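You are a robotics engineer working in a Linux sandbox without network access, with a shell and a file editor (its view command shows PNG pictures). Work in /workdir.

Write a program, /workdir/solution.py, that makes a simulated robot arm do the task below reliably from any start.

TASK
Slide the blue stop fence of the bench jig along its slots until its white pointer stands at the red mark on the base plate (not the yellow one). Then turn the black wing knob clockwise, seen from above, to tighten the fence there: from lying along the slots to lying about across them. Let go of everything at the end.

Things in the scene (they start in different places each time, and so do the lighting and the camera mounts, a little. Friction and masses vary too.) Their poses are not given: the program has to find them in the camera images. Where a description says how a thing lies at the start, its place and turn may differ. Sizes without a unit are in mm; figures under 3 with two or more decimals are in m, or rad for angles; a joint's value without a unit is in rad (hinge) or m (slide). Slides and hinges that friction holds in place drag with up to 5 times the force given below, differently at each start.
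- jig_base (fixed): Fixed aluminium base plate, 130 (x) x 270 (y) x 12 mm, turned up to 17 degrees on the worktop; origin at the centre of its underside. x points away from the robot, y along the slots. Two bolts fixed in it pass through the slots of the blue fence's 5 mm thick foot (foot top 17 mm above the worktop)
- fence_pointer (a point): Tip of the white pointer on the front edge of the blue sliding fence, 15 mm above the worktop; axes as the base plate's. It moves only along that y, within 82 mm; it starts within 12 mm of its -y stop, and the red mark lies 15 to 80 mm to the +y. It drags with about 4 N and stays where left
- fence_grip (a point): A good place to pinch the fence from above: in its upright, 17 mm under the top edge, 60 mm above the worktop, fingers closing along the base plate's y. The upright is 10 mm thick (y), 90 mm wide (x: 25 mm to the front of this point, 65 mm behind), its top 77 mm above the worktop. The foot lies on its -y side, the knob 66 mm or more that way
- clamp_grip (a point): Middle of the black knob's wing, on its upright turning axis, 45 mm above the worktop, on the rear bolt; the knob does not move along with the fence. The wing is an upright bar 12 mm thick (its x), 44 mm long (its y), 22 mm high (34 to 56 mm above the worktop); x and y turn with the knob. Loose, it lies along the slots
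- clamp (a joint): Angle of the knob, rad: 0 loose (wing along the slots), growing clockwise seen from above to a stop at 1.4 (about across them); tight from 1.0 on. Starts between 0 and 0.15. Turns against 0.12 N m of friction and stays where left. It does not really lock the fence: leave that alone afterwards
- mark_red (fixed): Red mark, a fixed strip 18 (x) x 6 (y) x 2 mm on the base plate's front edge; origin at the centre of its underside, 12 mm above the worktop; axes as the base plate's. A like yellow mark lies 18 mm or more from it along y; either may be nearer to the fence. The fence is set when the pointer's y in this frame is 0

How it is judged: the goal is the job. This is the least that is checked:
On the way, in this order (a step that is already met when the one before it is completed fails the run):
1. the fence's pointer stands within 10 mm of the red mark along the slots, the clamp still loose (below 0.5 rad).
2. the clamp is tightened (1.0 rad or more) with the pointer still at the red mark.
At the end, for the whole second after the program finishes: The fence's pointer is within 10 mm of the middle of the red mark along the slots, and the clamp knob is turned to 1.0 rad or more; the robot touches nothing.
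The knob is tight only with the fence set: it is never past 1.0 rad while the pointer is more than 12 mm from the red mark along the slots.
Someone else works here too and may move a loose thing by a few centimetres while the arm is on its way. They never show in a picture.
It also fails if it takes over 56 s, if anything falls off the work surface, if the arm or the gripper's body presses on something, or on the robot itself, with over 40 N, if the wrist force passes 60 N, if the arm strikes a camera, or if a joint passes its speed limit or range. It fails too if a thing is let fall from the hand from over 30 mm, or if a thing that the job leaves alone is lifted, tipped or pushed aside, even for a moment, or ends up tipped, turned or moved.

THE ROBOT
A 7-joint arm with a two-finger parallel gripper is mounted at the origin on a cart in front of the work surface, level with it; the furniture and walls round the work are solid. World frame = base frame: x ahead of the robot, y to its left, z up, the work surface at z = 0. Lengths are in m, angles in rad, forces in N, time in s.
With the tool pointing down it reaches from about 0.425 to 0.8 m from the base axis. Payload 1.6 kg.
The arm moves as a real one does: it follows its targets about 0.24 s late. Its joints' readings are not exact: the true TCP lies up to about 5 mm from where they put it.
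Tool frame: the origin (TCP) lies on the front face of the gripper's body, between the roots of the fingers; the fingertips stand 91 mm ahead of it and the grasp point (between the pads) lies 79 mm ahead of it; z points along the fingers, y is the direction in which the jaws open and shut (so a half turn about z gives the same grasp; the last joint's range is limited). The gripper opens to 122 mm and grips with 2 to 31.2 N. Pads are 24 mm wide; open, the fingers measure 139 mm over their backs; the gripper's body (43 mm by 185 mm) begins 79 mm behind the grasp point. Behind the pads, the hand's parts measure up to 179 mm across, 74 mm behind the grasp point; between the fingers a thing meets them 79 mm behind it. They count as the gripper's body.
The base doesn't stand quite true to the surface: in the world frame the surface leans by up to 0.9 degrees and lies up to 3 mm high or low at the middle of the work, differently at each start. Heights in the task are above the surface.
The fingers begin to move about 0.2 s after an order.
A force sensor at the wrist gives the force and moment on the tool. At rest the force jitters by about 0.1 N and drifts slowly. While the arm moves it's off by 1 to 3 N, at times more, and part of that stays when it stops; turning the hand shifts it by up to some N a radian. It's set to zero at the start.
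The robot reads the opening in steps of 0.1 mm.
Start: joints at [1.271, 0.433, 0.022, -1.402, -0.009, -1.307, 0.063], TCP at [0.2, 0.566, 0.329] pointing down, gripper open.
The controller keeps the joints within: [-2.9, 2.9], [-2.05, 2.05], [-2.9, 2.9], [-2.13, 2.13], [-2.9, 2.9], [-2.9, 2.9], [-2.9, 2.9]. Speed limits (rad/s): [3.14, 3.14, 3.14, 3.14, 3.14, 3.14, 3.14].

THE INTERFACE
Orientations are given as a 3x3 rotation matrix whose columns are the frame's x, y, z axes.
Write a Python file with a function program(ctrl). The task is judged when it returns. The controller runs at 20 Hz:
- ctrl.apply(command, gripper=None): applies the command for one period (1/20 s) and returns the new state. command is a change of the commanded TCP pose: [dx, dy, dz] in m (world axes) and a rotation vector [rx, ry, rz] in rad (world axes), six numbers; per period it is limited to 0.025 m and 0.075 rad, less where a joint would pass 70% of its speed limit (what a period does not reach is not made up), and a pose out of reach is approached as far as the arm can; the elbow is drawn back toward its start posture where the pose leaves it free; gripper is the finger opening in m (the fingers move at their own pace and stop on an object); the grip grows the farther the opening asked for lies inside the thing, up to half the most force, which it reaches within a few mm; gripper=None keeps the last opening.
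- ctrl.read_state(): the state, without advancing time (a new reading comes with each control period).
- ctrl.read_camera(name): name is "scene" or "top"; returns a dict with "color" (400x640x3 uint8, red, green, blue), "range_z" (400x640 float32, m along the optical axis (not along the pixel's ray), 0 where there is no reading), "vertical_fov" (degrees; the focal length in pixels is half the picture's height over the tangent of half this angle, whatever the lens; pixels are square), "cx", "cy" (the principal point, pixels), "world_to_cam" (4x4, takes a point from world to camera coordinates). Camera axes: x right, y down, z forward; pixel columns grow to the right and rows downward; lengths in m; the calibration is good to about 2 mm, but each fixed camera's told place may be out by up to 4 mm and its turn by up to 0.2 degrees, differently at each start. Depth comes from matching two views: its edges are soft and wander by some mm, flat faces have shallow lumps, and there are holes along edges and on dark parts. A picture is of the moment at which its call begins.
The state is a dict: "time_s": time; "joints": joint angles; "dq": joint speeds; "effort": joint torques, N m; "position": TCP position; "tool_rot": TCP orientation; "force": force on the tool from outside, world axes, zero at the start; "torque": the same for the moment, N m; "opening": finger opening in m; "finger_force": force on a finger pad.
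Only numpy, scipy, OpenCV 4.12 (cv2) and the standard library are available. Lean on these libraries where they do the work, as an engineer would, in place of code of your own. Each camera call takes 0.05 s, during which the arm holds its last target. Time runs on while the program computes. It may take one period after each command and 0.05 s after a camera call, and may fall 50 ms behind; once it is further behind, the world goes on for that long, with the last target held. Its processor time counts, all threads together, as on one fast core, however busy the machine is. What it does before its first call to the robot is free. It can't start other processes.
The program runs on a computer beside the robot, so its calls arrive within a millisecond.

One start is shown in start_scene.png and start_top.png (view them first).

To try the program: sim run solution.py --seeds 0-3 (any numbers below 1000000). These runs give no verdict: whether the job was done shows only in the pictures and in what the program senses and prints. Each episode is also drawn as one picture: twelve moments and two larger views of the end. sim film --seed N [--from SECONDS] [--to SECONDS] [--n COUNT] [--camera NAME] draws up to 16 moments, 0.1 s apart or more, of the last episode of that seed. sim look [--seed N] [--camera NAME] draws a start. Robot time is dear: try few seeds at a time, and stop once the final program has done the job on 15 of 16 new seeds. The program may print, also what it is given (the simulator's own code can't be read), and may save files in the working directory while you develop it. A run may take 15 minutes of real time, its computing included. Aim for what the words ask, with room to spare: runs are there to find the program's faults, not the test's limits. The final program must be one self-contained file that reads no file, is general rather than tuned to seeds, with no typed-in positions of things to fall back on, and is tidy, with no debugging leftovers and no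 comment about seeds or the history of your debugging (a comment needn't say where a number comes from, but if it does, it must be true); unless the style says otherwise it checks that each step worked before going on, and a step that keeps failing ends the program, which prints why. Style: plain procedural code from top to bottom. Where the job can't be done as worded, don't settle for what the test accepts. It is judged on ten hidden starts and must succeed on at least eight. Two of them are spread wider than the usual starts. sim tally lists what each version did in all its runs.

View /workdir/start_scene.png

View /workdir/start_top.png

```bash
cd /workdir; ls -la; sim --help; sim run --help; python3 -c "import matplotlib; print('mpl')"
```

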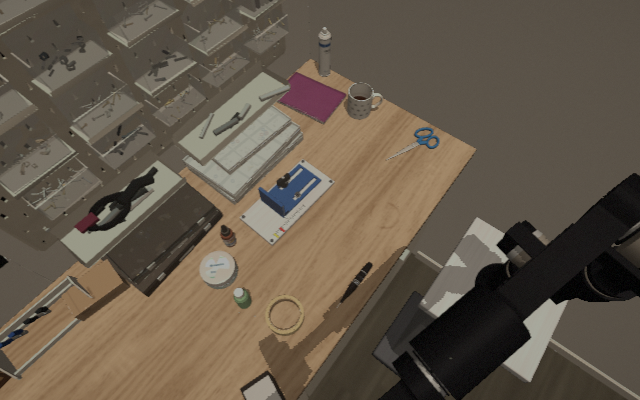

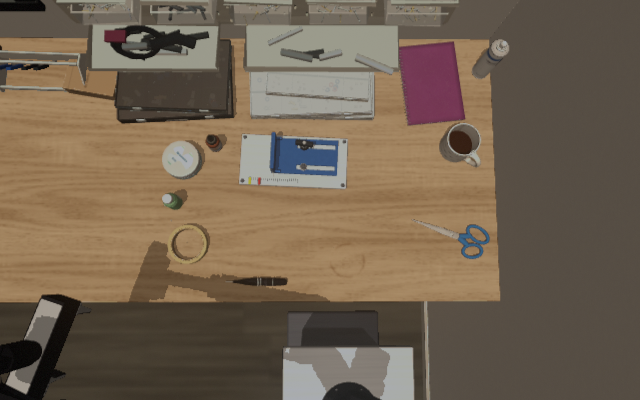

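```text
total 632
drwxr-xr-x  3 agent agent   4096 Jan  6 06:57 .
drwxr-xr-x 23 root  root    4096 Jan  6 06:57 ..
drwxr-xr-x  2 agent agent   4096 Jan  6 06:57 pics
-rw-r--r--  1 agent agent 362990 Jan  1  1970 start_scene.png
-rw-r--r--  1 agent agent 269735 Jan  1  1970 start_top.png
usage: sim [-h] {run,look,film,tally} ...

positional arguments:
  {run,look,film,tally}

options:
  -h, --help            show this help message and exit
usage: sim run [-h] [--seeds SEEDS] [--film] program

positional arguments:
  program

options:
  -h, --help     show this help message and exit
  --seeds SEEDS
  --film
Traceback (most recent call last):
  File "<string>", line 1, in <module>
    import matplotlib; print('mpl')
    ^^^^^^^^^^^^^^^^^
ModuleNotFoundError: No module named 'matplotlib'
```

```bash
cd /workdir; mkdir -p data; cat > grab.py <<'E'
import numpy as np, pickle, time, os
def program(ctrl):
    d={}
    for n in ("top","scene"):
        d[n]=[ctrl.read_camera(n) for _ in range(3)]
    d['state']=ctrl.read_state()
    k=len(os.listdir('data'))
    pickle.dump(d,open(f'data/g{k}.pkl','wb'))
    print(k,d['state'])
    for n in ("top","scene"):
        c=d[n][0]; print(c['vertical_fov'],c['cx'],c['cy'],np.linalg.inv(c['world_to_cam']).round(3))
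E
sim run grab.py --seeds 0-5; ls -la data pics; sim look --help
```

```text
seed 0: ran (1.6 s)
  peaks (forces smoothed over 0.04 s; joint_speed as a share of its limit): {'wrist_N': 0.04, 'joint_speed': 0.0}
  printed:
    3 {'time_s': 0.3, 'joints': array([ 1.27125289,  0.43295976,  0.02580896, -1.40184982, -0.00383955,
           -1.30364972,  0.06452906]), 'dq': array([ 2.32068705e-03,  5.30068131e-04, -1.62535861e-04, -1.24063754e-03,
           -3.81515168e-04, -2.96965157e-05, -6.88324700e-04]), 'effort': array([ 3.79439132e-02, -2.61120969e+01, -1.10168920e+00,  1.07743056e+01,
           -3.82578831e-01, -1.47477874e-03,  2.70079680e-02]), 'position': array([0.19731603, 0.56745741, 0.3288834 ]), 'tool_rot': array([[ 0.33316942,  0.94284811, -0.00596479],
           [ 0.94286281, -0.33314247,  0.00508061],
           [ 0.00280311, -0.00731668, -0.9999693 ]]), 'force': array([-0.1377551 ,  0.00045099, -0.05867825]), 'torque': array([-0.00690619,  0.00709197, -0.00514338]), 'finger_force': 0.0, 'opening': 0.12196100000000001}
    40.01785889524398 314.6550419513682 196.75680340030303 [[ 0.004 -0.991  0.13   0.348]
     [-1.    -0.003  0.007  0.106]
     [-0.006 -0.13  -0.991  1.372]
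     [ 0.     0.     0.     1.   ]]
    54.69266725060368 323.0993569457472 202.5671455734277 [[-0.84  -0.465  0.28   0.202]
     [-0.542  0.736 -0.406  0.502]
     [-0.017 -0.493 -0.87   0.958]
     [ 0.     0.     0.     1.   ]]
seed 1: ran (1.6 s)
  peaks (forces smoothed over 0.04 s; joint_speed as a share of its limit): {'wrist_N': 0.37, 'joint_speed': 0.01}
  printed:
    2 {'time_s': 0.3, 'joints': array([ 1.27579562,  0.43293985,  0.02589776, -1.40193753, -0.00383427,
           -1.30447814,  0.06320487]), 'dq': array([-1.63527755e-03, -1.16292070e-06, -2.48101527e-03, -4.75606767e-07,
           -1.73802462e-02,  8.86570262e-04, -1.69642079e-02]), 'effort': array([-4.59286819e-01, -2.58871801e+01, -1.11771666e+00,  1.07360875e+01,
           -3.61103317e-01, -3.45805913e-02,  3.73656869e-03]), 'position': array([0.19463907, 0.56816649, 0.32885712]), 'tool_rot': array([[ 0.32755136,  0.94481259, -0.00626788],
           [ 0.94483143, -0.32753002,  0.00420143],
           [ 0.00191664, -0.00729827, -0.99997153]]), 'force': array([-0.29716546,  0.06035278,  0.07672067]), 'torque': array([0.01169334, 0.00161582, 0.00095646]), 'finger_force': 0.0, 'opening': 0.12196100000000001}
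    40.01785889524398 314.6550419513682 196.75680340030303 [[-0.019 -0.995  0.093  0.367]
     [-1.     0.018 -0.009  0.107]
     [ 0.007 -0.094 -0.996  1.368]
     [ 0.     0.     0.     1.   ]]
    54.69266725060368 323.0993569457472 202.5671455734277 [[-0.798 -0.526  0.293  0.229]
     [-0.602  0.692 -0.399  0.528]
     [ 0.007 -0.495 -0.869  0.96 ]
     [ 0.     0.     0.     1.   ]]
seed 2: ran (1.6 s)
  peaks (forces smoothed over 0.04 s; joint_speed as a share of its limit): {'wrist_N': 0.07, 'joint_speed': 0.0}
  printed:
    1 {'time_s': 0.3, 'joints': array([ 1.26943941,  0.43295959,  0.02602283, -1.40944163, -0.00593893,
           -1.30360875,  0.06424355]), 'dq': array([-0.00072298, -0.00063389, -0.00179762,  0.00204229, -0.0024916 ,
           -0.0013533 , -0.00100205]), 'effort': array([ -0.19191477, -26.1681473 ,  -1.01818103,   7.79577863,
            -0.39651546,  -0.07840815,  -0.06529555]), 'position': array([0.1979746 , 0.56471187, 0.32597731]), 'tool_rot': array([[ 0.33382568,  0.94261467, -0.00616445],
           [ 0.9426236 , -0.33384649, -0.00269698],
           [-0.0046002 , -0.00491044, -0.99997736]]), 'force': array([ 0.03376661, -0.1368986 , -0.03206838]), 'torque': array([ 0.00798326,  0.00616555, -0.00199894]), 'finger_force': 0.0, 'opening': 0.12196100000000001}
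    40.01785889524398 314.6550419513682 196.75680340030303 [[-0.029 -0.991  0.128  0.331]
     [-0.999  0.031  0.013  0.085]
     [-0.016 -0.128 -0.992  1.392]
     [ 0.     0.     0.     1.   ]]
    54.69266725060368 323.0993569457472 202.5671455734277 [[-0.81  -0.507  0.295  0.195]
     [-0.586  0.707 -0.396  0.498]
     [-0.008 -0.493 -0.87   0.965]
     [ 0.     0.     0.     1.   ]]
seed 3: ran (1.6 s)
  peaks (forces smoothed over 0.04 s; joint_speed as a share of its limit): {'wrist_N': 0.31, 'joint_speed': 0.0}
  printed:
    0 {'time_s': 0.3, 'joints': array([ 1.26727689,  0.43295667,  0.02568751, -1.40940712, -0.00388184,
           -1.30361538,  0.06269858]), 'dq': array([-4.83340955e-03,  7.78283425e-05, -5.69867370e-03, -1.76768630e-03,
           -4.86964203e-03, -4.37287902e-04,  7.09131315e-04]), 'effort': array([  0.14573983, -26.1165809 ,  -0.96330134,   7.732942  ,
            -0.39340719,  -0.03902888,   0.04920992]), 'position': array([0.1989318 , 0.56431622, 0.32593844]), 'tool_rot': array([[ 0.3352064 ,  0.9421113 , -0.00793567],
           [ 0.94213307, -0.33523224, -0.00214809],
           [-0.00468403, -0.0067564 , -0.9999662 ]]), 'force': array([-0.42042755,  0.24508809, -0.27881245]), 'torque': array([0.00078844, 0.00360584, 0.00415729]), 'finger_force': 0.0, 'opening': 0.12196100000000001}
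    40.01785889524398 314.6550419513682 196.75680340030303 [[-0.012 -0.992  0.128  0.329]
     [-1.     0.014  0.008  0.093]
     [-0.01  -0.128 -0.992  1.383]
     [ 0.     0.     0.     1.   ]]
    54.69266725060368 323.0993569457472 202.5671455734277 [[-0.795 -0.525  0.304  0.192]
     [-0.607  0.69  -0.395  0.515]
     [-0.003 -0.498 -0.867  0.962]
     [ 0.     0.     0.     1.   ]]
seed 4: ran (1.6 s)
  peaks (forces smoothed over 0.04 s; joint_speed as a share of its limit): {'wrist_N': 2.4, 'joint_speed': 0.02}
  printed:
    5 {'time_s': 0.3, 'joints': array([ 1.27544705,  0.44284456,  0.02603485, -1.41043617, -0.0036026 ,
           -1.30392879,  0.06354731]), 'dq': array([ 0.00406326, -0.01026206,  0.0022323 ,  0.00741056,  0.00137458,
            0.0003918 , -0.00089438]), 'effort': array([-2.30819492e-01, -1.73792421e+01, -9.89851374e-01,  7.90702209e+00,
           -4.02272145e-01, -2.91677749e-02, -1.28324585e-02]), 'position': array([0.19433225, 0.56674836, 0.31960193]), 'tool_rot': array([[ 0.32802432,  0.94459862, -0.01155388],
           [ 0.94453491, -0.32815941, -0.01285313],
           [-0.01593256, -0.00669691, -0.99985064]]), 'force': array([ 0.33134386, -0.35038114,  0.47091311]), 'torque': array([-0.00252543, -0.0016936 , -0.00064993]), 'finger_force': 0.0, 'opening': 0.12196100000000001}
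    40.01785889524398 314.6550419513682 196.75680340030303 [[-0.031 -0.992  0.124  0.364]
     [-0.999  0.03  -0.012  0.108]
     [ 0.008 -0.124 -0.992  1.368]
     [ 0.     0.     0.     1.   ]]
    54.69266725060368 323.0993569457472 202.5671455734277 [[-0.814 -0.51   0.28   0.222]
     [-0.581  0.702 -0.412  0.533]
     [ 0.013 -0.498 -0.867  0.981]
     [ 0.     0.     0.     1.   ]]
seed 5: ran (1.6 s)
  peaks (forces smoothed over 0.04 s; joint_speed as a share of its limit): {'wrist_N': 0.04, 'joint_speed': 0.0}
  printed:
    4 {'time_s': 0.3, 'joints': array([ 1.27271744,  0.43296479,  0.02600846, -1.40945813, -0.00385331,
           -1.30421235,  0.06490261]), 'dq': array([-1.11632532e-05,  5.20641295e-04,  2.21034939e-04,  2.00993984e-03,
           -6.65586461e-05,  1.09582794e-03, -4.05795683e-04]), 'effort': array([ -0.11175666, -26.14801467,  -1.02826175,   7.77550261,
            -0.36289762,  -0.1886514 ,   0.0434636 ]), 'position': array([0.19567037, 0.56532329, 0.32590185]), 'tool_rot': array([[ 0.33188158,  0.94328493, -0.00825583],
           [ 0.94330582, -0.33191325, -0.00277823],
           [-0.00536088, -0.00686573, -0.99996206]]), 'force': array([ 0.03735435, -0.02918954, -0.04451005]), 'torque': array([ 0.00200532,  0.00037986, -0.00439733]), 'finger_force': 0.0, 'opening': 0.12196100000000001}
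    40.01785889524398 314.6550419513682 196.75680340030303 [[-0.018 -0.99   0.137  0.326]
     [-1.     0.02   0.009  0.087]
     [-0.011 -0.137 -0.99   1.392]
     [ 0.     0.     0.     1.   ]]
    54.69266725060368 323.0993569457472 202.5671455734277 [[-0.801 -0.508  0.318  0.208]
     [-0.599  0.691 -0.405  0.524]
     [-0.014 -0.515 -0.857  0.959]
     [ 0.     0.     0.     1.   ]]
6 run
data:
total 63032
drwxr-xr-x 2 agent agent     4096 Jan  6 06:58 .
drwxr-xr-x 4 agent agent     4096 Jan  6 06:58 ..
-rw-r--r-- 1 agent agent 10754701 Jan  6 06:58 g0.pkl
-rw-r--r-- 1 agent agent 10754701 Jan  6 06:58 g1.pkl
-rw-r--r-- 1 agent agent 10754701 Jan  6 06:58 g2.pkl
-rw-r--r-- 1 agent agent 10754701 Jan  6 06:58 g3.pkl
-rw-r--r-- 1 agent agent 10754701 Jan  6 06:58 g4.pkl
-rw-r--r-- 1 agent agent 10754701 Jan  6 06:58 g5.pkl

pics:
total 8
drwxr-xr-x 2 agent agent 4096 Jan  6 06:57 .
drwxr-xr-x 4 agent agent 4096 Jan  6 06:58 ..
usage: sim look [-h] [--seed SEED] [--camera CAMERA]

options:
  -h, --help       show this help message and exit
  --seed SEED
  --camera CAMERA
```

```bash
cd /workdir; cat > viz.py <<'E'
import numpy as np, pickle, cv2
def ortho(c,ctr,z,res=0.0005,n=700):
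    f=200/np.tan(np.radians(c['vertical_fov'])/2)
    v,u=np.mgrid[:n,:n]
    P=np.stack([ctr[0]-(v-n/2)*res,ctr[1]-(u-n/2)*res,np.full(u.shape,z)],-1)
    T=c['world_to_cam'];Q=P@T[:3,:3].T+T[:3,3]
    return (Q[...,0]/Q[...,2]*f+c['cx']).astype('f4'),(Q[...,1]/Q[...,2]*f+c['cy']).astype('f4')
def cloud(c):
    f=200/np.tan(np.radians(c['vertical_fov'])/2)
    v,u=np.mgrid[:400,:640];z=c['range_z']
    Q=np.stack([(u-c['cx'])/f*z,(v-c['cy'])/f*z,z],-1);T=np.linalg.inv(c['world_to_cam'])
    return Q@T[:3,:3].T+T[:3,3]
if __name__=="__main__":
    ims=[]
    for k in range(6):
        d=pickle.load(open(f'data/g{k}.pkl','rb'))
        ims.append(d['top'][0]['color'][...,::-1])
    cv2.imwrite('a.png',np.vstack([np.hstack(ims[i:i+2]) for i in (0,2,4)]))
    d=pickle.load(open(f'data/g3.pkl','rb'))
    rows=[]
    for n,(x,y) in (('top',(295,160)),('scene',(287,200))):
        c=d[n][0];P=cloud(c)
        s=np.s_[y-50:y+50,x-70:x+70]
        h=cv2.applyColorMap(np.clip((P[...,2]+.01)/.1*255,0,255).astype('u1'),cv2.COLORMAP_TURBO);h[c['range_z']==0]=0
        rows.append(cv2.resize(np.hstack([c['color'][s][...,::-1],h[s]]),None,fx=6,fy=6,interpolation=cv2.INTER_NEAREST))
        print(np.std(d[n][0]['color'].astype(float)-d[n][1]['color']),np.median(abs(d[n][0]['range_z']-d[n][1]['range_z'])[s]))
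    cv2.imwrite('b.png',np.vstack(rows))
E
python3 viz.py
```

View /workdir/a.png

View /workdir/b.png

```text
0.8451460648246575 0.0029437542
1.3701583783133708 0.002125144
```

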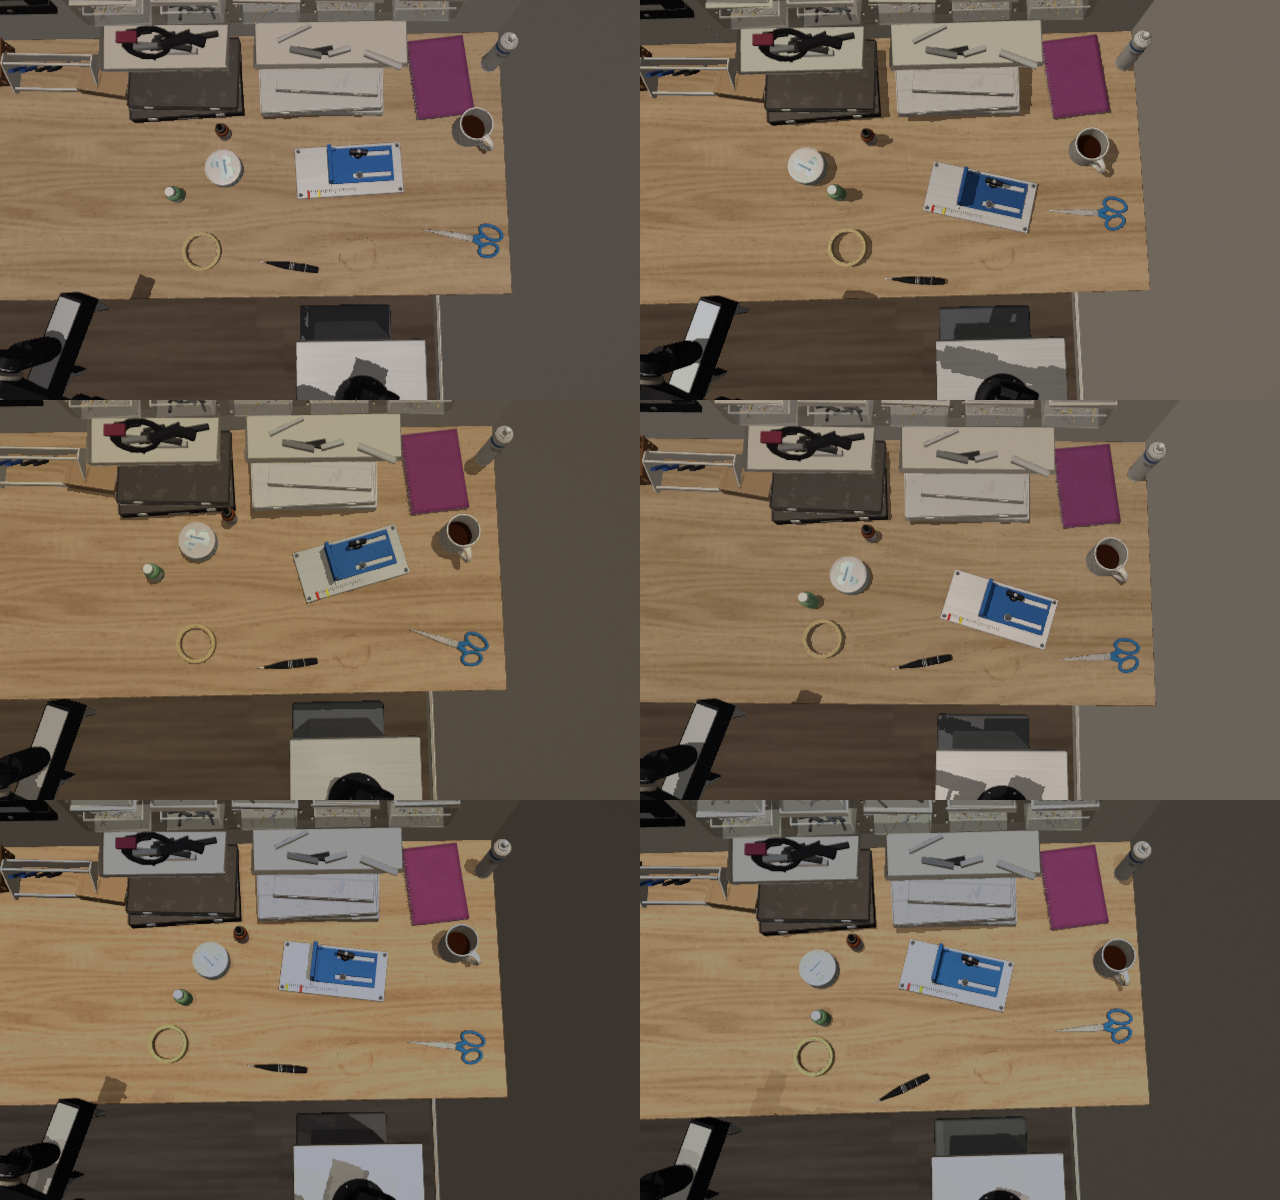

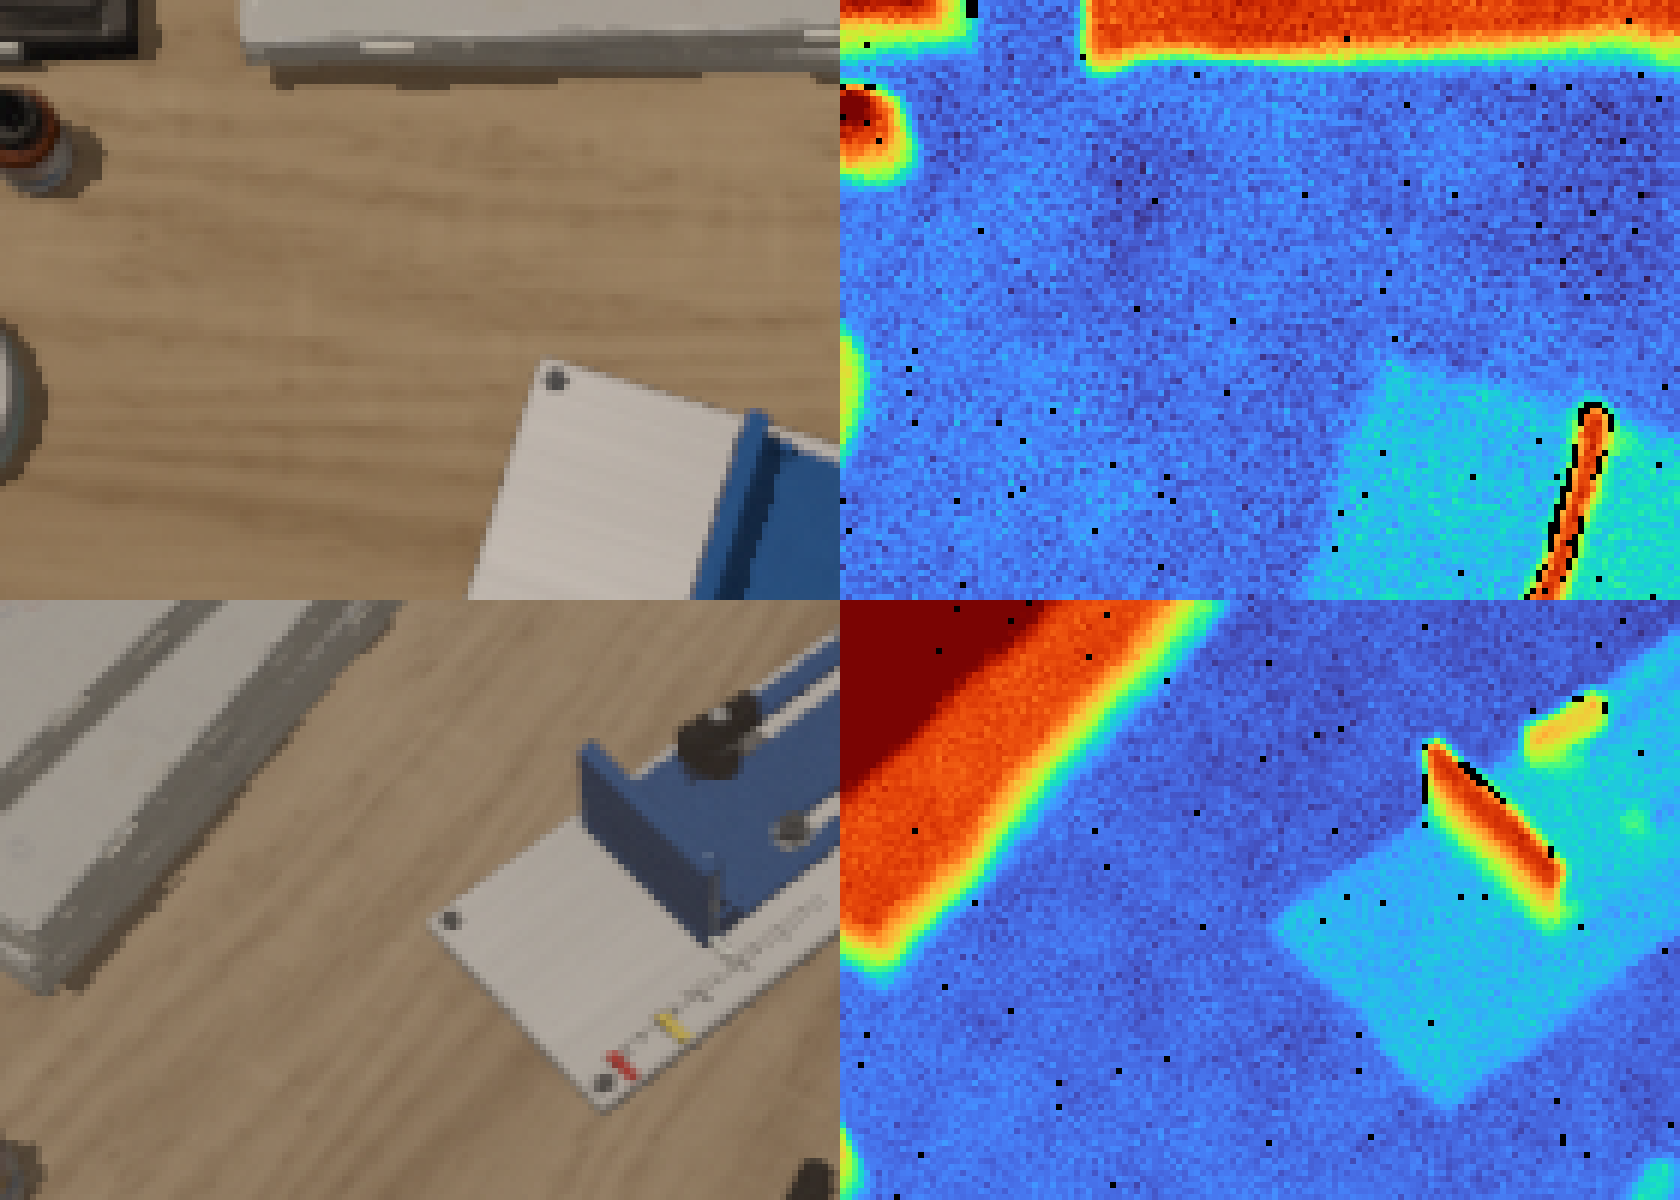

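```bash
cd /workdir; cat > viz2.py <<'E'
from viz import *
from scipy import ndimage as ni
rows=[]
for k in range(6):
    d=pickle.load(open(f'data/g{k}.pkl','rb'))
    c=d['top'][0];P=cloud(c)
    hsv=cv2.cvtColor(c['color'],cv2.COLOR_RGB2HSV)
    b=(abs(hsv[...,0].astype(int)-107)<12)&(hsv[...,1]>100)&(c['range_z']>0)
    l,n=ni.label(b);m=l==np.argmax(np.bincount(l.ravel())[1:])+1
    ctr=np.median(P[m],0)+[-.01,.025,0];print(ctr)
    r=[]
    for n in('top','scene'):
        c=d[n][0];P=cloud(c)
        near=(np.linalg.norm(P[...,:2]-ctr[:2],axis=-1)<.25)&(c['range_z']>0)
        z0=np.median(P[near][:,2]);print(n,z0)
        col=np.mean([x['color'] for x in d[n]],0).astype('f4')
        u,v=ortho(c,ctr,.014,.0004,800)
        im=cv2.remap(col,u,v,cv2.INTER_CUBIC)[130:-130]
        r.append(np.clip((im[...,::-1]/np.percentile(im,99.5))**1.3*255,0,255).astype('u1'))
    rows.append(np.hstack(r))
cv2.imwrite('a.png',np.vstack(rows[:3]));cv2.imwrite('b.png',np.vstack(rows[3:]))
E
python3 viz2.py
```

View /workdir/a.png

View /workdir/b.png

```text
[0.57561235 0.0259419  0.01627443]
top 0.0020166627870442655
scene 0.0045047212338909515
[0.50156739 0.04830668 0.02186968]
top 0.0066863887203456596
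scene -0.00515083598670929
[0.5856739  0.01603286 0.01826483]
top 0.0037260168885961953
scene -0.003307101259838019
[0.48588591 0.00285188 0.01978632]
top 0.003888308352909764
scene 0.002523465225083621
[0.5823305  0.06555777 0.01278704]
top -0.0001408491439245374
scene 0.004922252949860373
[0.58268646 0.09877706 0.01583723]
top 0.0023080398513450895
scene 0.005317465546365474
/workdir/viz2.py:19: RuntimeWarning: invalid value encountered in power
  r.append(np.clip((im[...,::-1]/np.percentile(im,99.5))**1.3*255,0,255).astype('u1'))
/workdir/viz2.py:19: RuntimeWarning: invalid value encountered in cast
  r.append(np.clip((im[...,::-1]/np.percentile(im,99.5))**1.3*255,0,255).astype('u1'))
```

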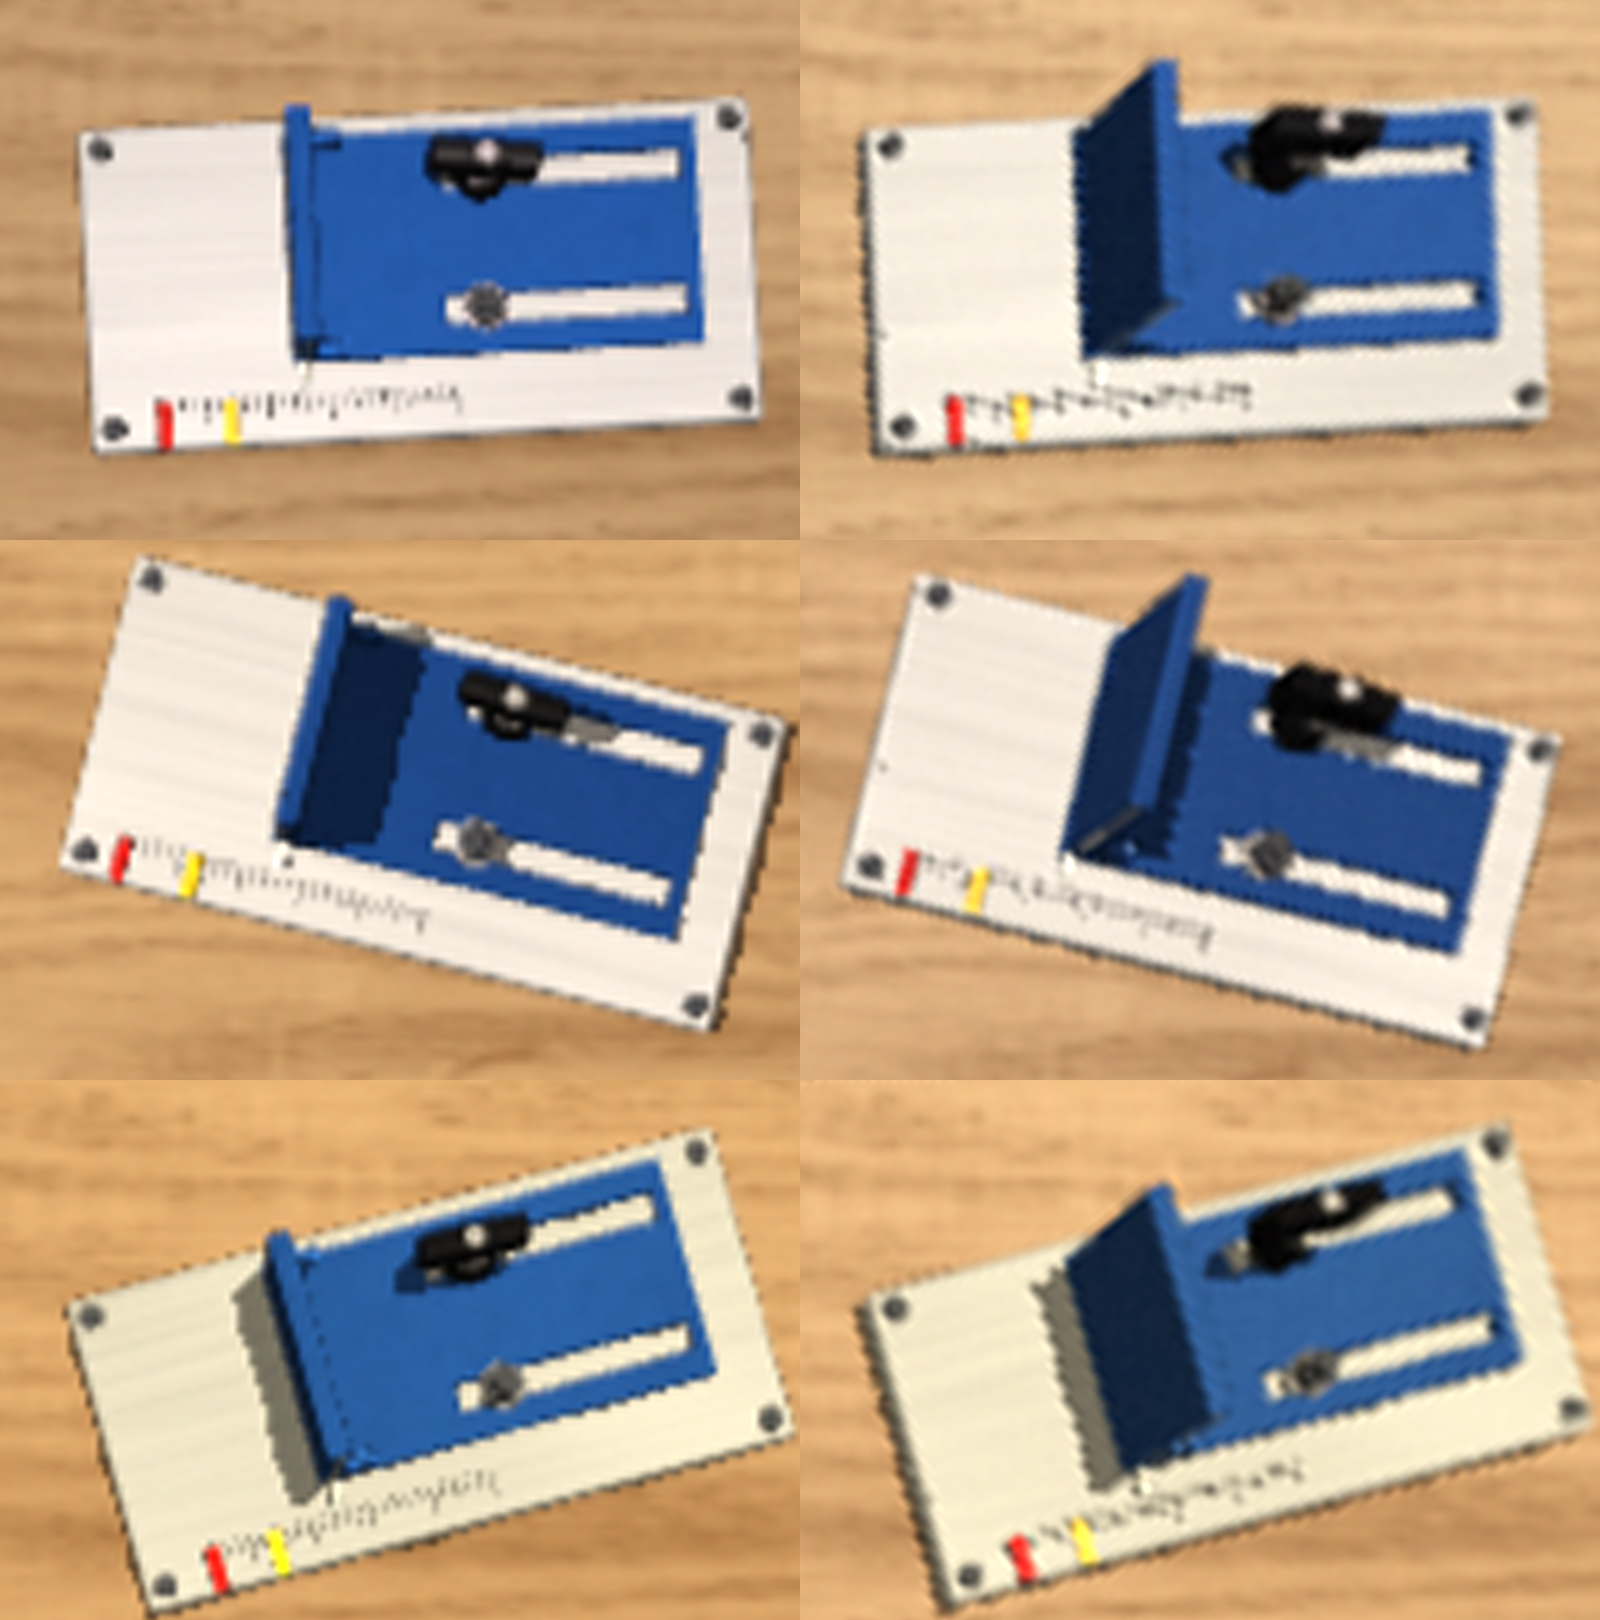

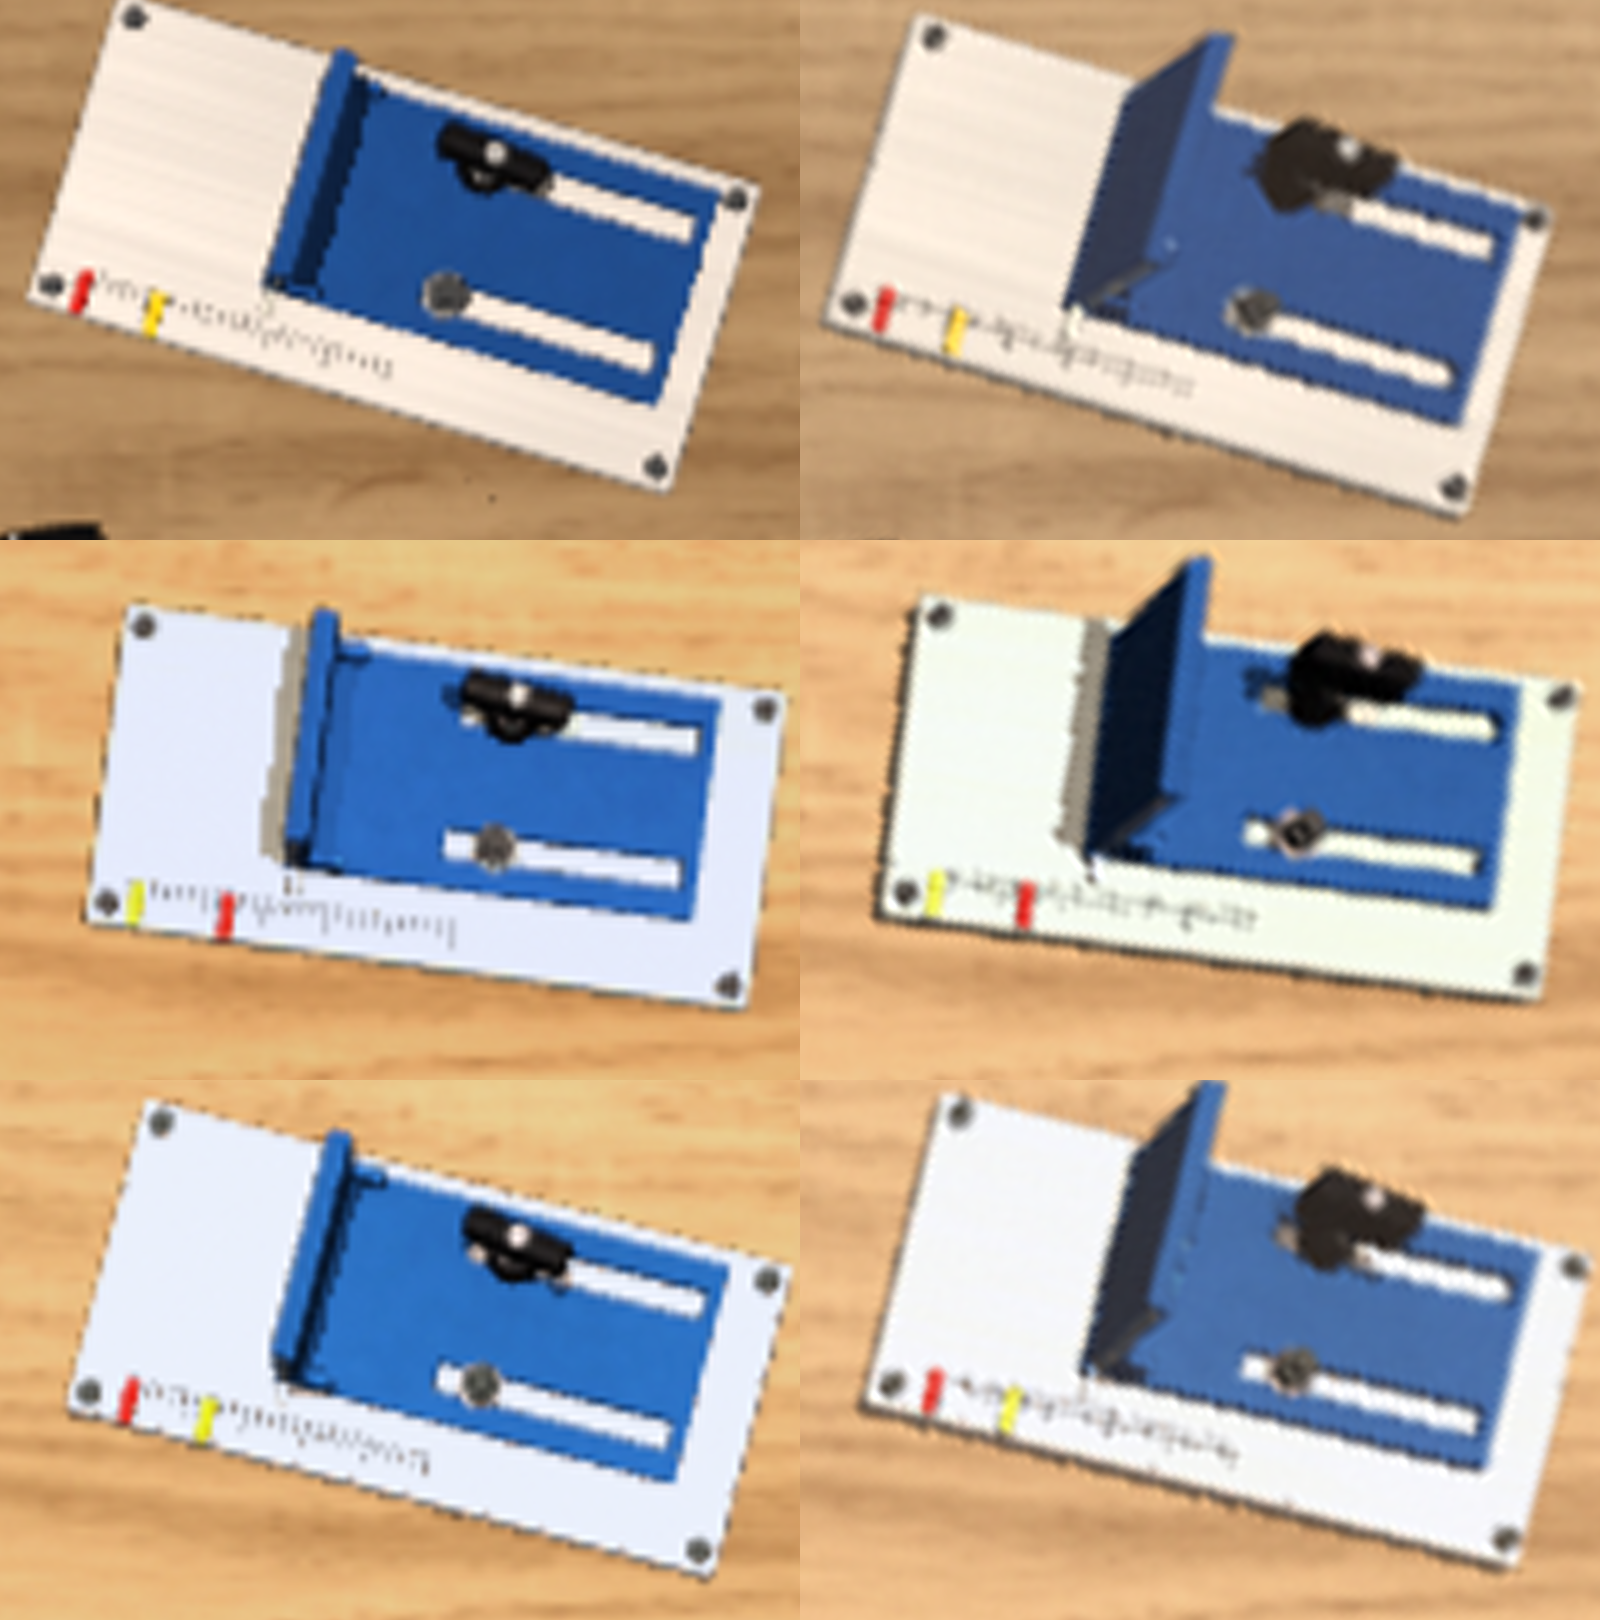

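```bash
cd /workdir; cat > per.py <<'E'
import cv2
import numpy as np
from scipy import ndimage, optimize
from scipy.spatial.transform import Rotation

PLATE_TOP = 0.012
MARK_TOP = 0.014
FOOT_TOP = 0.017
FENCE_TOP = 0.077
FENCE_THICKNESS = 0.010
WING_TOP = 0.056
WING_THICKNESS = 0.012
SCREWS = np.array([[x, y] for x in (-0.056, 0.056) for y in (-0.126, 0.126)])
CELL = 0.0005


class Failure(Exception):
    pass


def turn_z(angle):
    return Rotation.from_euler("z", angle).as_matrix()


def take_picture(ctrl, name):
    shots = [ctrl.read_camera(name) for _ in range(2)]
    pic = dict(shots[0])
    pic["color"] = np.mean([s["color"] for s in shots], axis=0, dtype=np.float32)
    pic["focal"] = pic["color"].shape[0] / 2 / np.tan(np.radians(pic["vertical_fov"]) / 2)
    pic["cam_to_world"] = np.linalg.inv(pic["world_to_cam"])
    return pic


def point_cloud(pic):
    depth = np.where(pic["range_z"] > 0, pic["range_z"], np.nan)
    v, u = np.indices(depth.shape)
    rays = np.dstack([(u - pic["cx"]) / pic["focal"], (v - pic["cy"]) / pic["focal"], np.ones(depth.shape)])
    return (rays * depth[..., None]) @ pic["cam_to_world"][:3, :3].T + pic["cam_to_world"][:3, 3]


def plan_view(pic, origin, yaw, height, x_range, y_range, cell=CELL):
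    """Colours on a level plane, in the frame (origin, yaw), and the x, y of every cell."""
    x, y = np.meshgrid(np.arange(*x_range, cell), np.arange(*y_range, cell), indexing="ij")
    world = origin + np.dstack([x, y, np.full(x.shape, height)]) @ turn_z(yaw).T
    cam = world @ pic["world_to_cam"][:3, :3].T + pic["world_to_cam"][:3, 3]
    pixel = cam[..., :2] / cam[..., 2:] * pic["focal"] + [pic["cx"], pic["cy"]]
    return cv2.remap(pic["color"], pixel.astype(np.float32), None, cv2.INTER_LINEAR), np.dstack([x, y])


def warmth(color):
    return np.log((color[..., 0] + 3) / (color[..., 2] + 3))


def largest_blob(mask):
    labels, count = ndimage.label(mask)
    if count == 0:
        return mask
    return labels == 1 + np.argmax(np.bincount(labels.ravel())[1:])


def spot_centre(strength, xy):
    """Centroid of the largest patch that reaches half the peak strength."""
    weight = (strength - strength.max() / 2) * largest_blob(strength > strength.max() / 2)
    return np.average(xy.reshape(-1, 2), axis=0, weights=weight.ravel())


def find_plate(pic):
    cloud = point_cloud(pic)
    height = cloud[..., 2]
    color = pic["color"]
    blue = (warmth(color) < -0.45) & (color[..., 2] > 1.15 * color[..., 1]) & (height > -0.01) & (height < 0.1)
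    blue = largest_blob(cv2.morphologyEx(blue.astype(np.uint8), cv2.MORPH_OPEN, np.ones((3, 3))) > 0)
    if blue.sum() < 300:
        raise Failure("the blue fence is not in sight")
    middle = np.median(cloud[blue], axis=0)
    near = (np.linalg.norm(cloud[..., :2] - middle[:2], axis=-1) < 0.2) & (np.abs(height) < 0.025)
    origin = np.array([middle[0], middle[1], np.median(height[near])])
    view, xy = plan_view(pic, origin, 0, PLATE_TOP, (-0.16, 0.16), (-0.2, 0.22), 0.002)
    tone = warmth(view)
    wood = np.median(warmth(color[near]))
    metal = np.clip((wood - tone) / 0.35, 0, 1).astype(np.float32)
    # outline match
    template = np.zeros((65 + 12, 135 + 12), np.float32) - 1
    template[6:-6, 6:-6] = 0
    template[6:-6, 6:-6] = 1
    template[12:-12, 12:-12] = 0.2
    best = (-np.inf,)
    for yaw in np.radians(np.arange(-30, 31, 1.5)):
        view, xy = plan_view(pic, origin, yaw, PLATE_TOP, (-0.11, 0.11), (-0.19, 0.21), 0.002)
        metal = np.clip((wood - warmth(view)) / 0.35, 0, 1).astype(np.float32)
        _, score, _, (col, row) = cv2.minMaxLoc(cv2.matchTemplate(metal, template, cv2.TM_CCORR))
        if score > best[0]:
            best = (score, yaw, xy[row + template.shape[0] // 2, col + template.shape[1] // 2])
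    _, yaw, centre = best
    origin = origin + turn_z(yaw) @ [*centre, 0]
    for reach in (0.007, 0.006):
        seen = []
        for x, y in SCREWS:
            view, xy = plan_view(pic, origin, yaw, PLATE_TOP + .001, (x - reach, x + reach), (y - reach, y + reach))
            grey = view.max(axis=-1)
            seen.append(spot_centre(np.percentile(grey, 85) - grey, xy))
        seen = np.array(seen)
        fit, _ = cv2.estimateAffinePartial2D(SCREWS * 1000, seen * 1000, ransacReprojThreshold=2)
        res = SCREWS * 1000 @ fit[:, :2].T + fit[:, 2] - seen * 1000
        origin = origin + turn_z(yaw) @ [*fit[:, 2] / 1000, 0]
        yaw += np.arctan2(fit[1, 0], fit[0, 0])
        print('  ', origin.round(4), round(np.degrees(yaw), 2), 'scale', np.hypot(*fit[:, 0]).round(4), abs(res).max().round(2), (np.abs(seen).mean(0) * 1000).round(2))
    return origin, yaw
E
cat > t1.py <<'E'
from per import *
import pickle,time,glob
class C:
    def __init__(s,k): s.d=pickle.load(open(f'data/g{k}.pkl','rb'));s.i=0
    def read_camera(s,n): s.i+=1; return s.d[n][s.i%3]
if __name__=="__main__":
  acc={'top':[],'scene':[]};acc2=[];acc3=[]
  for k in range(6):
    for n in ('top','scene'):
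        print(k,n);t=time.process_time()
        pic=take_picture(C(k),n);o,yaw=find_plate(pic);print('   t',time.process_time()-t)
        v,xy=plan_view(pic,o,yaw,.015,(-.075,.075),(-.145,.145))
        blue=warmth(v)<-.5
        ye=xy[0,np.argmax(blue[(xy[:,0,0]>.0)&(xy[:,0,0]<.02)].mean(0)>.5),1]
        print('   foot end',ye)
        v,xy=plan_view(pic,o,yaw,.015,(-.075,.075),(ye-.01,ye+.19999),.00025)
        acc[n].append(v[:600,:830]/np.percentile(v,90))
        v,xy=plan_view(pic,o,yaw,.057,(0,.07),(-.07,.03))
        g=v.min(-1); 
        (acc2 if n=='top' else acc3).append(v[:140,:200]/np.percentile(v,99))
  im=np.hstack([np.mean(acc[n],0)[::-1,::-1,::-1] for n in acc])
  cv2.imwrite('a.png',np.vstack([np.clip(im*220,0,255)[:,:1200]]+[np.hstack([a[::-1,::-1,::-1] for a in A])*255 for A in (acc2,acc3)]))
  pic=take_picture(C(2),'top');P=point_cloud(pic)
  h=cv2.applyColorMap(np.clip(np.nan_to_num(P[...,2])/.3*255,0,255).astype('u1'),cv2.COLORMAP_TURBO)
  cv2.imwrite('b.png',cv2.resize(h,None,fx=2,fy=2))
  for r in range(20,135,6): print(r,P[r,320].round(3))
E
python3 t1.py
```

View /workdir/a.png

View /workdir/b.png

```text
0 top
   [0.5738 0.0173 0.0018] 2.87 scale 0.9968 0.05 [ 55.8 125.6]
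   [0.5738 0.0173 0.0018] 2.86 scale 0.9968 0.07 [ 55.78 125.61]
   t 0.09316142399999994
   foot end -0.11049999999999996
0 scene
   [0.5742 0.024  0.0038] 2.78 scale 0.9945 0.54 [ 55.88 125.23]
   [0.5742 0.024  0.0038] 2.78 scale 0.9943 0.54 [ 55.88 125.19]
   t 0.07857216099999986
   foot end -0.11149999999999996
1 top
   [0.5076 0.0388 0.0067] -14.15 scale 0.9948 0.48 [ 55.68 125.34]
   [0.5077 0.0387 0.0067] -14.16 scale 0.9947 0.49 [ 55.67 125.35]
   t 0.08240350699999999
   foot end -0.10949999999999996
1 scene
   [ 0.5045  0.0433 -0.0054] -14.26 scale 0.9941 0.7 [ 56.05 125.07]
   [ 0.5045  0.0433 -0.0054] -14.29 scale 0.9935 0.81 [ 56.08 124.99]
   t 0.08603677300000001
   foot end -0.10899999999999996
2 top
   [0.5778 0.0039 0.0027] 15.33 scale 0.9944 0.29 [ 55.67 125.31]
   [0.5778 0.0039 0.0027] 15.33 scale 0.9944 0.29 [ 55.67 125.31]
   t 0.08871870600000009
   foot end -0.10799999999999996
2 scene
   [ 5.837e-01  4.000e-04 -4.200e-03] 15.53 scale 0.9957 0.87 [ 55.6  125.53]
   [ 0.5842 -0.     -0.0042] 15.62 scale 0.9997 1.89 [ 55.54 125.5 ]
   t 0.08807818499999986
   foot end -0.10799999999999996
3 top
   [0.4964 0.0053 0.0042] -16.81 scale 0.9964 0.32 [ 55.69 125.59]
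   [0.4963 0.0052 0.0042] -16.82 scale 0.9967 0.35 [ 55.69 125.63]
   t 0.089007316
   foot end -0.11749999999999997
3 scene
   [0.4886 0.0062 0.0023] -16.92 scale 0.9944 0.74 [ 55.88 125.2 ]
   [0.4886 0.0062 0.0023] -16.95 scale 0.9947 0.67 [ 55.91 125.24]
   t 0.08694528400000001
   foot end -0.11599999999999996
4 top
   [ 0.5844  0.0509 -0.0019] -7.59 scale 0.997 0.16 [ 55.82 125.63]
   [ 0.5844  0.0509 -0.0019] -7.58 scale 0.997 0.16 [ 55.82 125.63]
   t 0.08642403399999998
   foot end -0.10649999999999996
4 scene
   [0.5873 0.0539 0.0035] -7.41 scale 0.9914 0.53 [ 55.62 124.87]
   [0.5873 0.0539 0.0035] -7.41 scale 0.9913 0.55 [ 55.61 124.85]
   t 0.0857220019999998
   foot end -0.10549999999999995
5 top
   [0.588  0.0871 0.0009] -14.59 scale 0.9977 0.24 [ 55.78 125.75]
   [0.588  0.0871 0.0009] -14.59 scale 0.9977 0.23 [ 55.78 125.75]
   t 0.08080364399999995
   foot end -0.10799999999999996
5 scene
   [0.5908 0.0875 0.0044] -14.06 scale 1.001 0.28 [ 55.83 126.22]
   [0.591  0.0875 0.0044] -14.11 scale 1.0009 0.25 [ 55.84 126.2 ]
   t 0.08171870599999975
   foot end -0.10749999999999996
20 [0.898 0.076 0.129]
26 [0.883 0.076 0.131]
32 [0.868 0.077 0.131]
38 [0.85  0.077 0.14 ]
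44 [0.832 0.078 0.151]
50 [0.824 0.078 0.133]
56 [0.806 0.078 0.144]
62 [0.804 0.078 0.11 ]
68 [0.793 0.078 0.099]
74 [0.778 0.078 0.099]
80 [0.763 0.078 0.101]
86 [0.752 0.078 0.088]
92 [0.744 0.078 0.065]
98 [0.728 0.078 0.07 ]
104 [0.717 0.078 0.057]
110 [0.716 0.078 0.001]
116 [ 0.701  0.078 -0.002]
122 [0.684 0.078 0.005]
128 [0.67  0.078 0.   ]
134 [ 0.655  0.079 -0.   ]
[ WARN:0@1.710] global loadsave.cpp:1063 imwrite_ Unsupported depth image for selected encoder is fallbacked to CV_8U.
```

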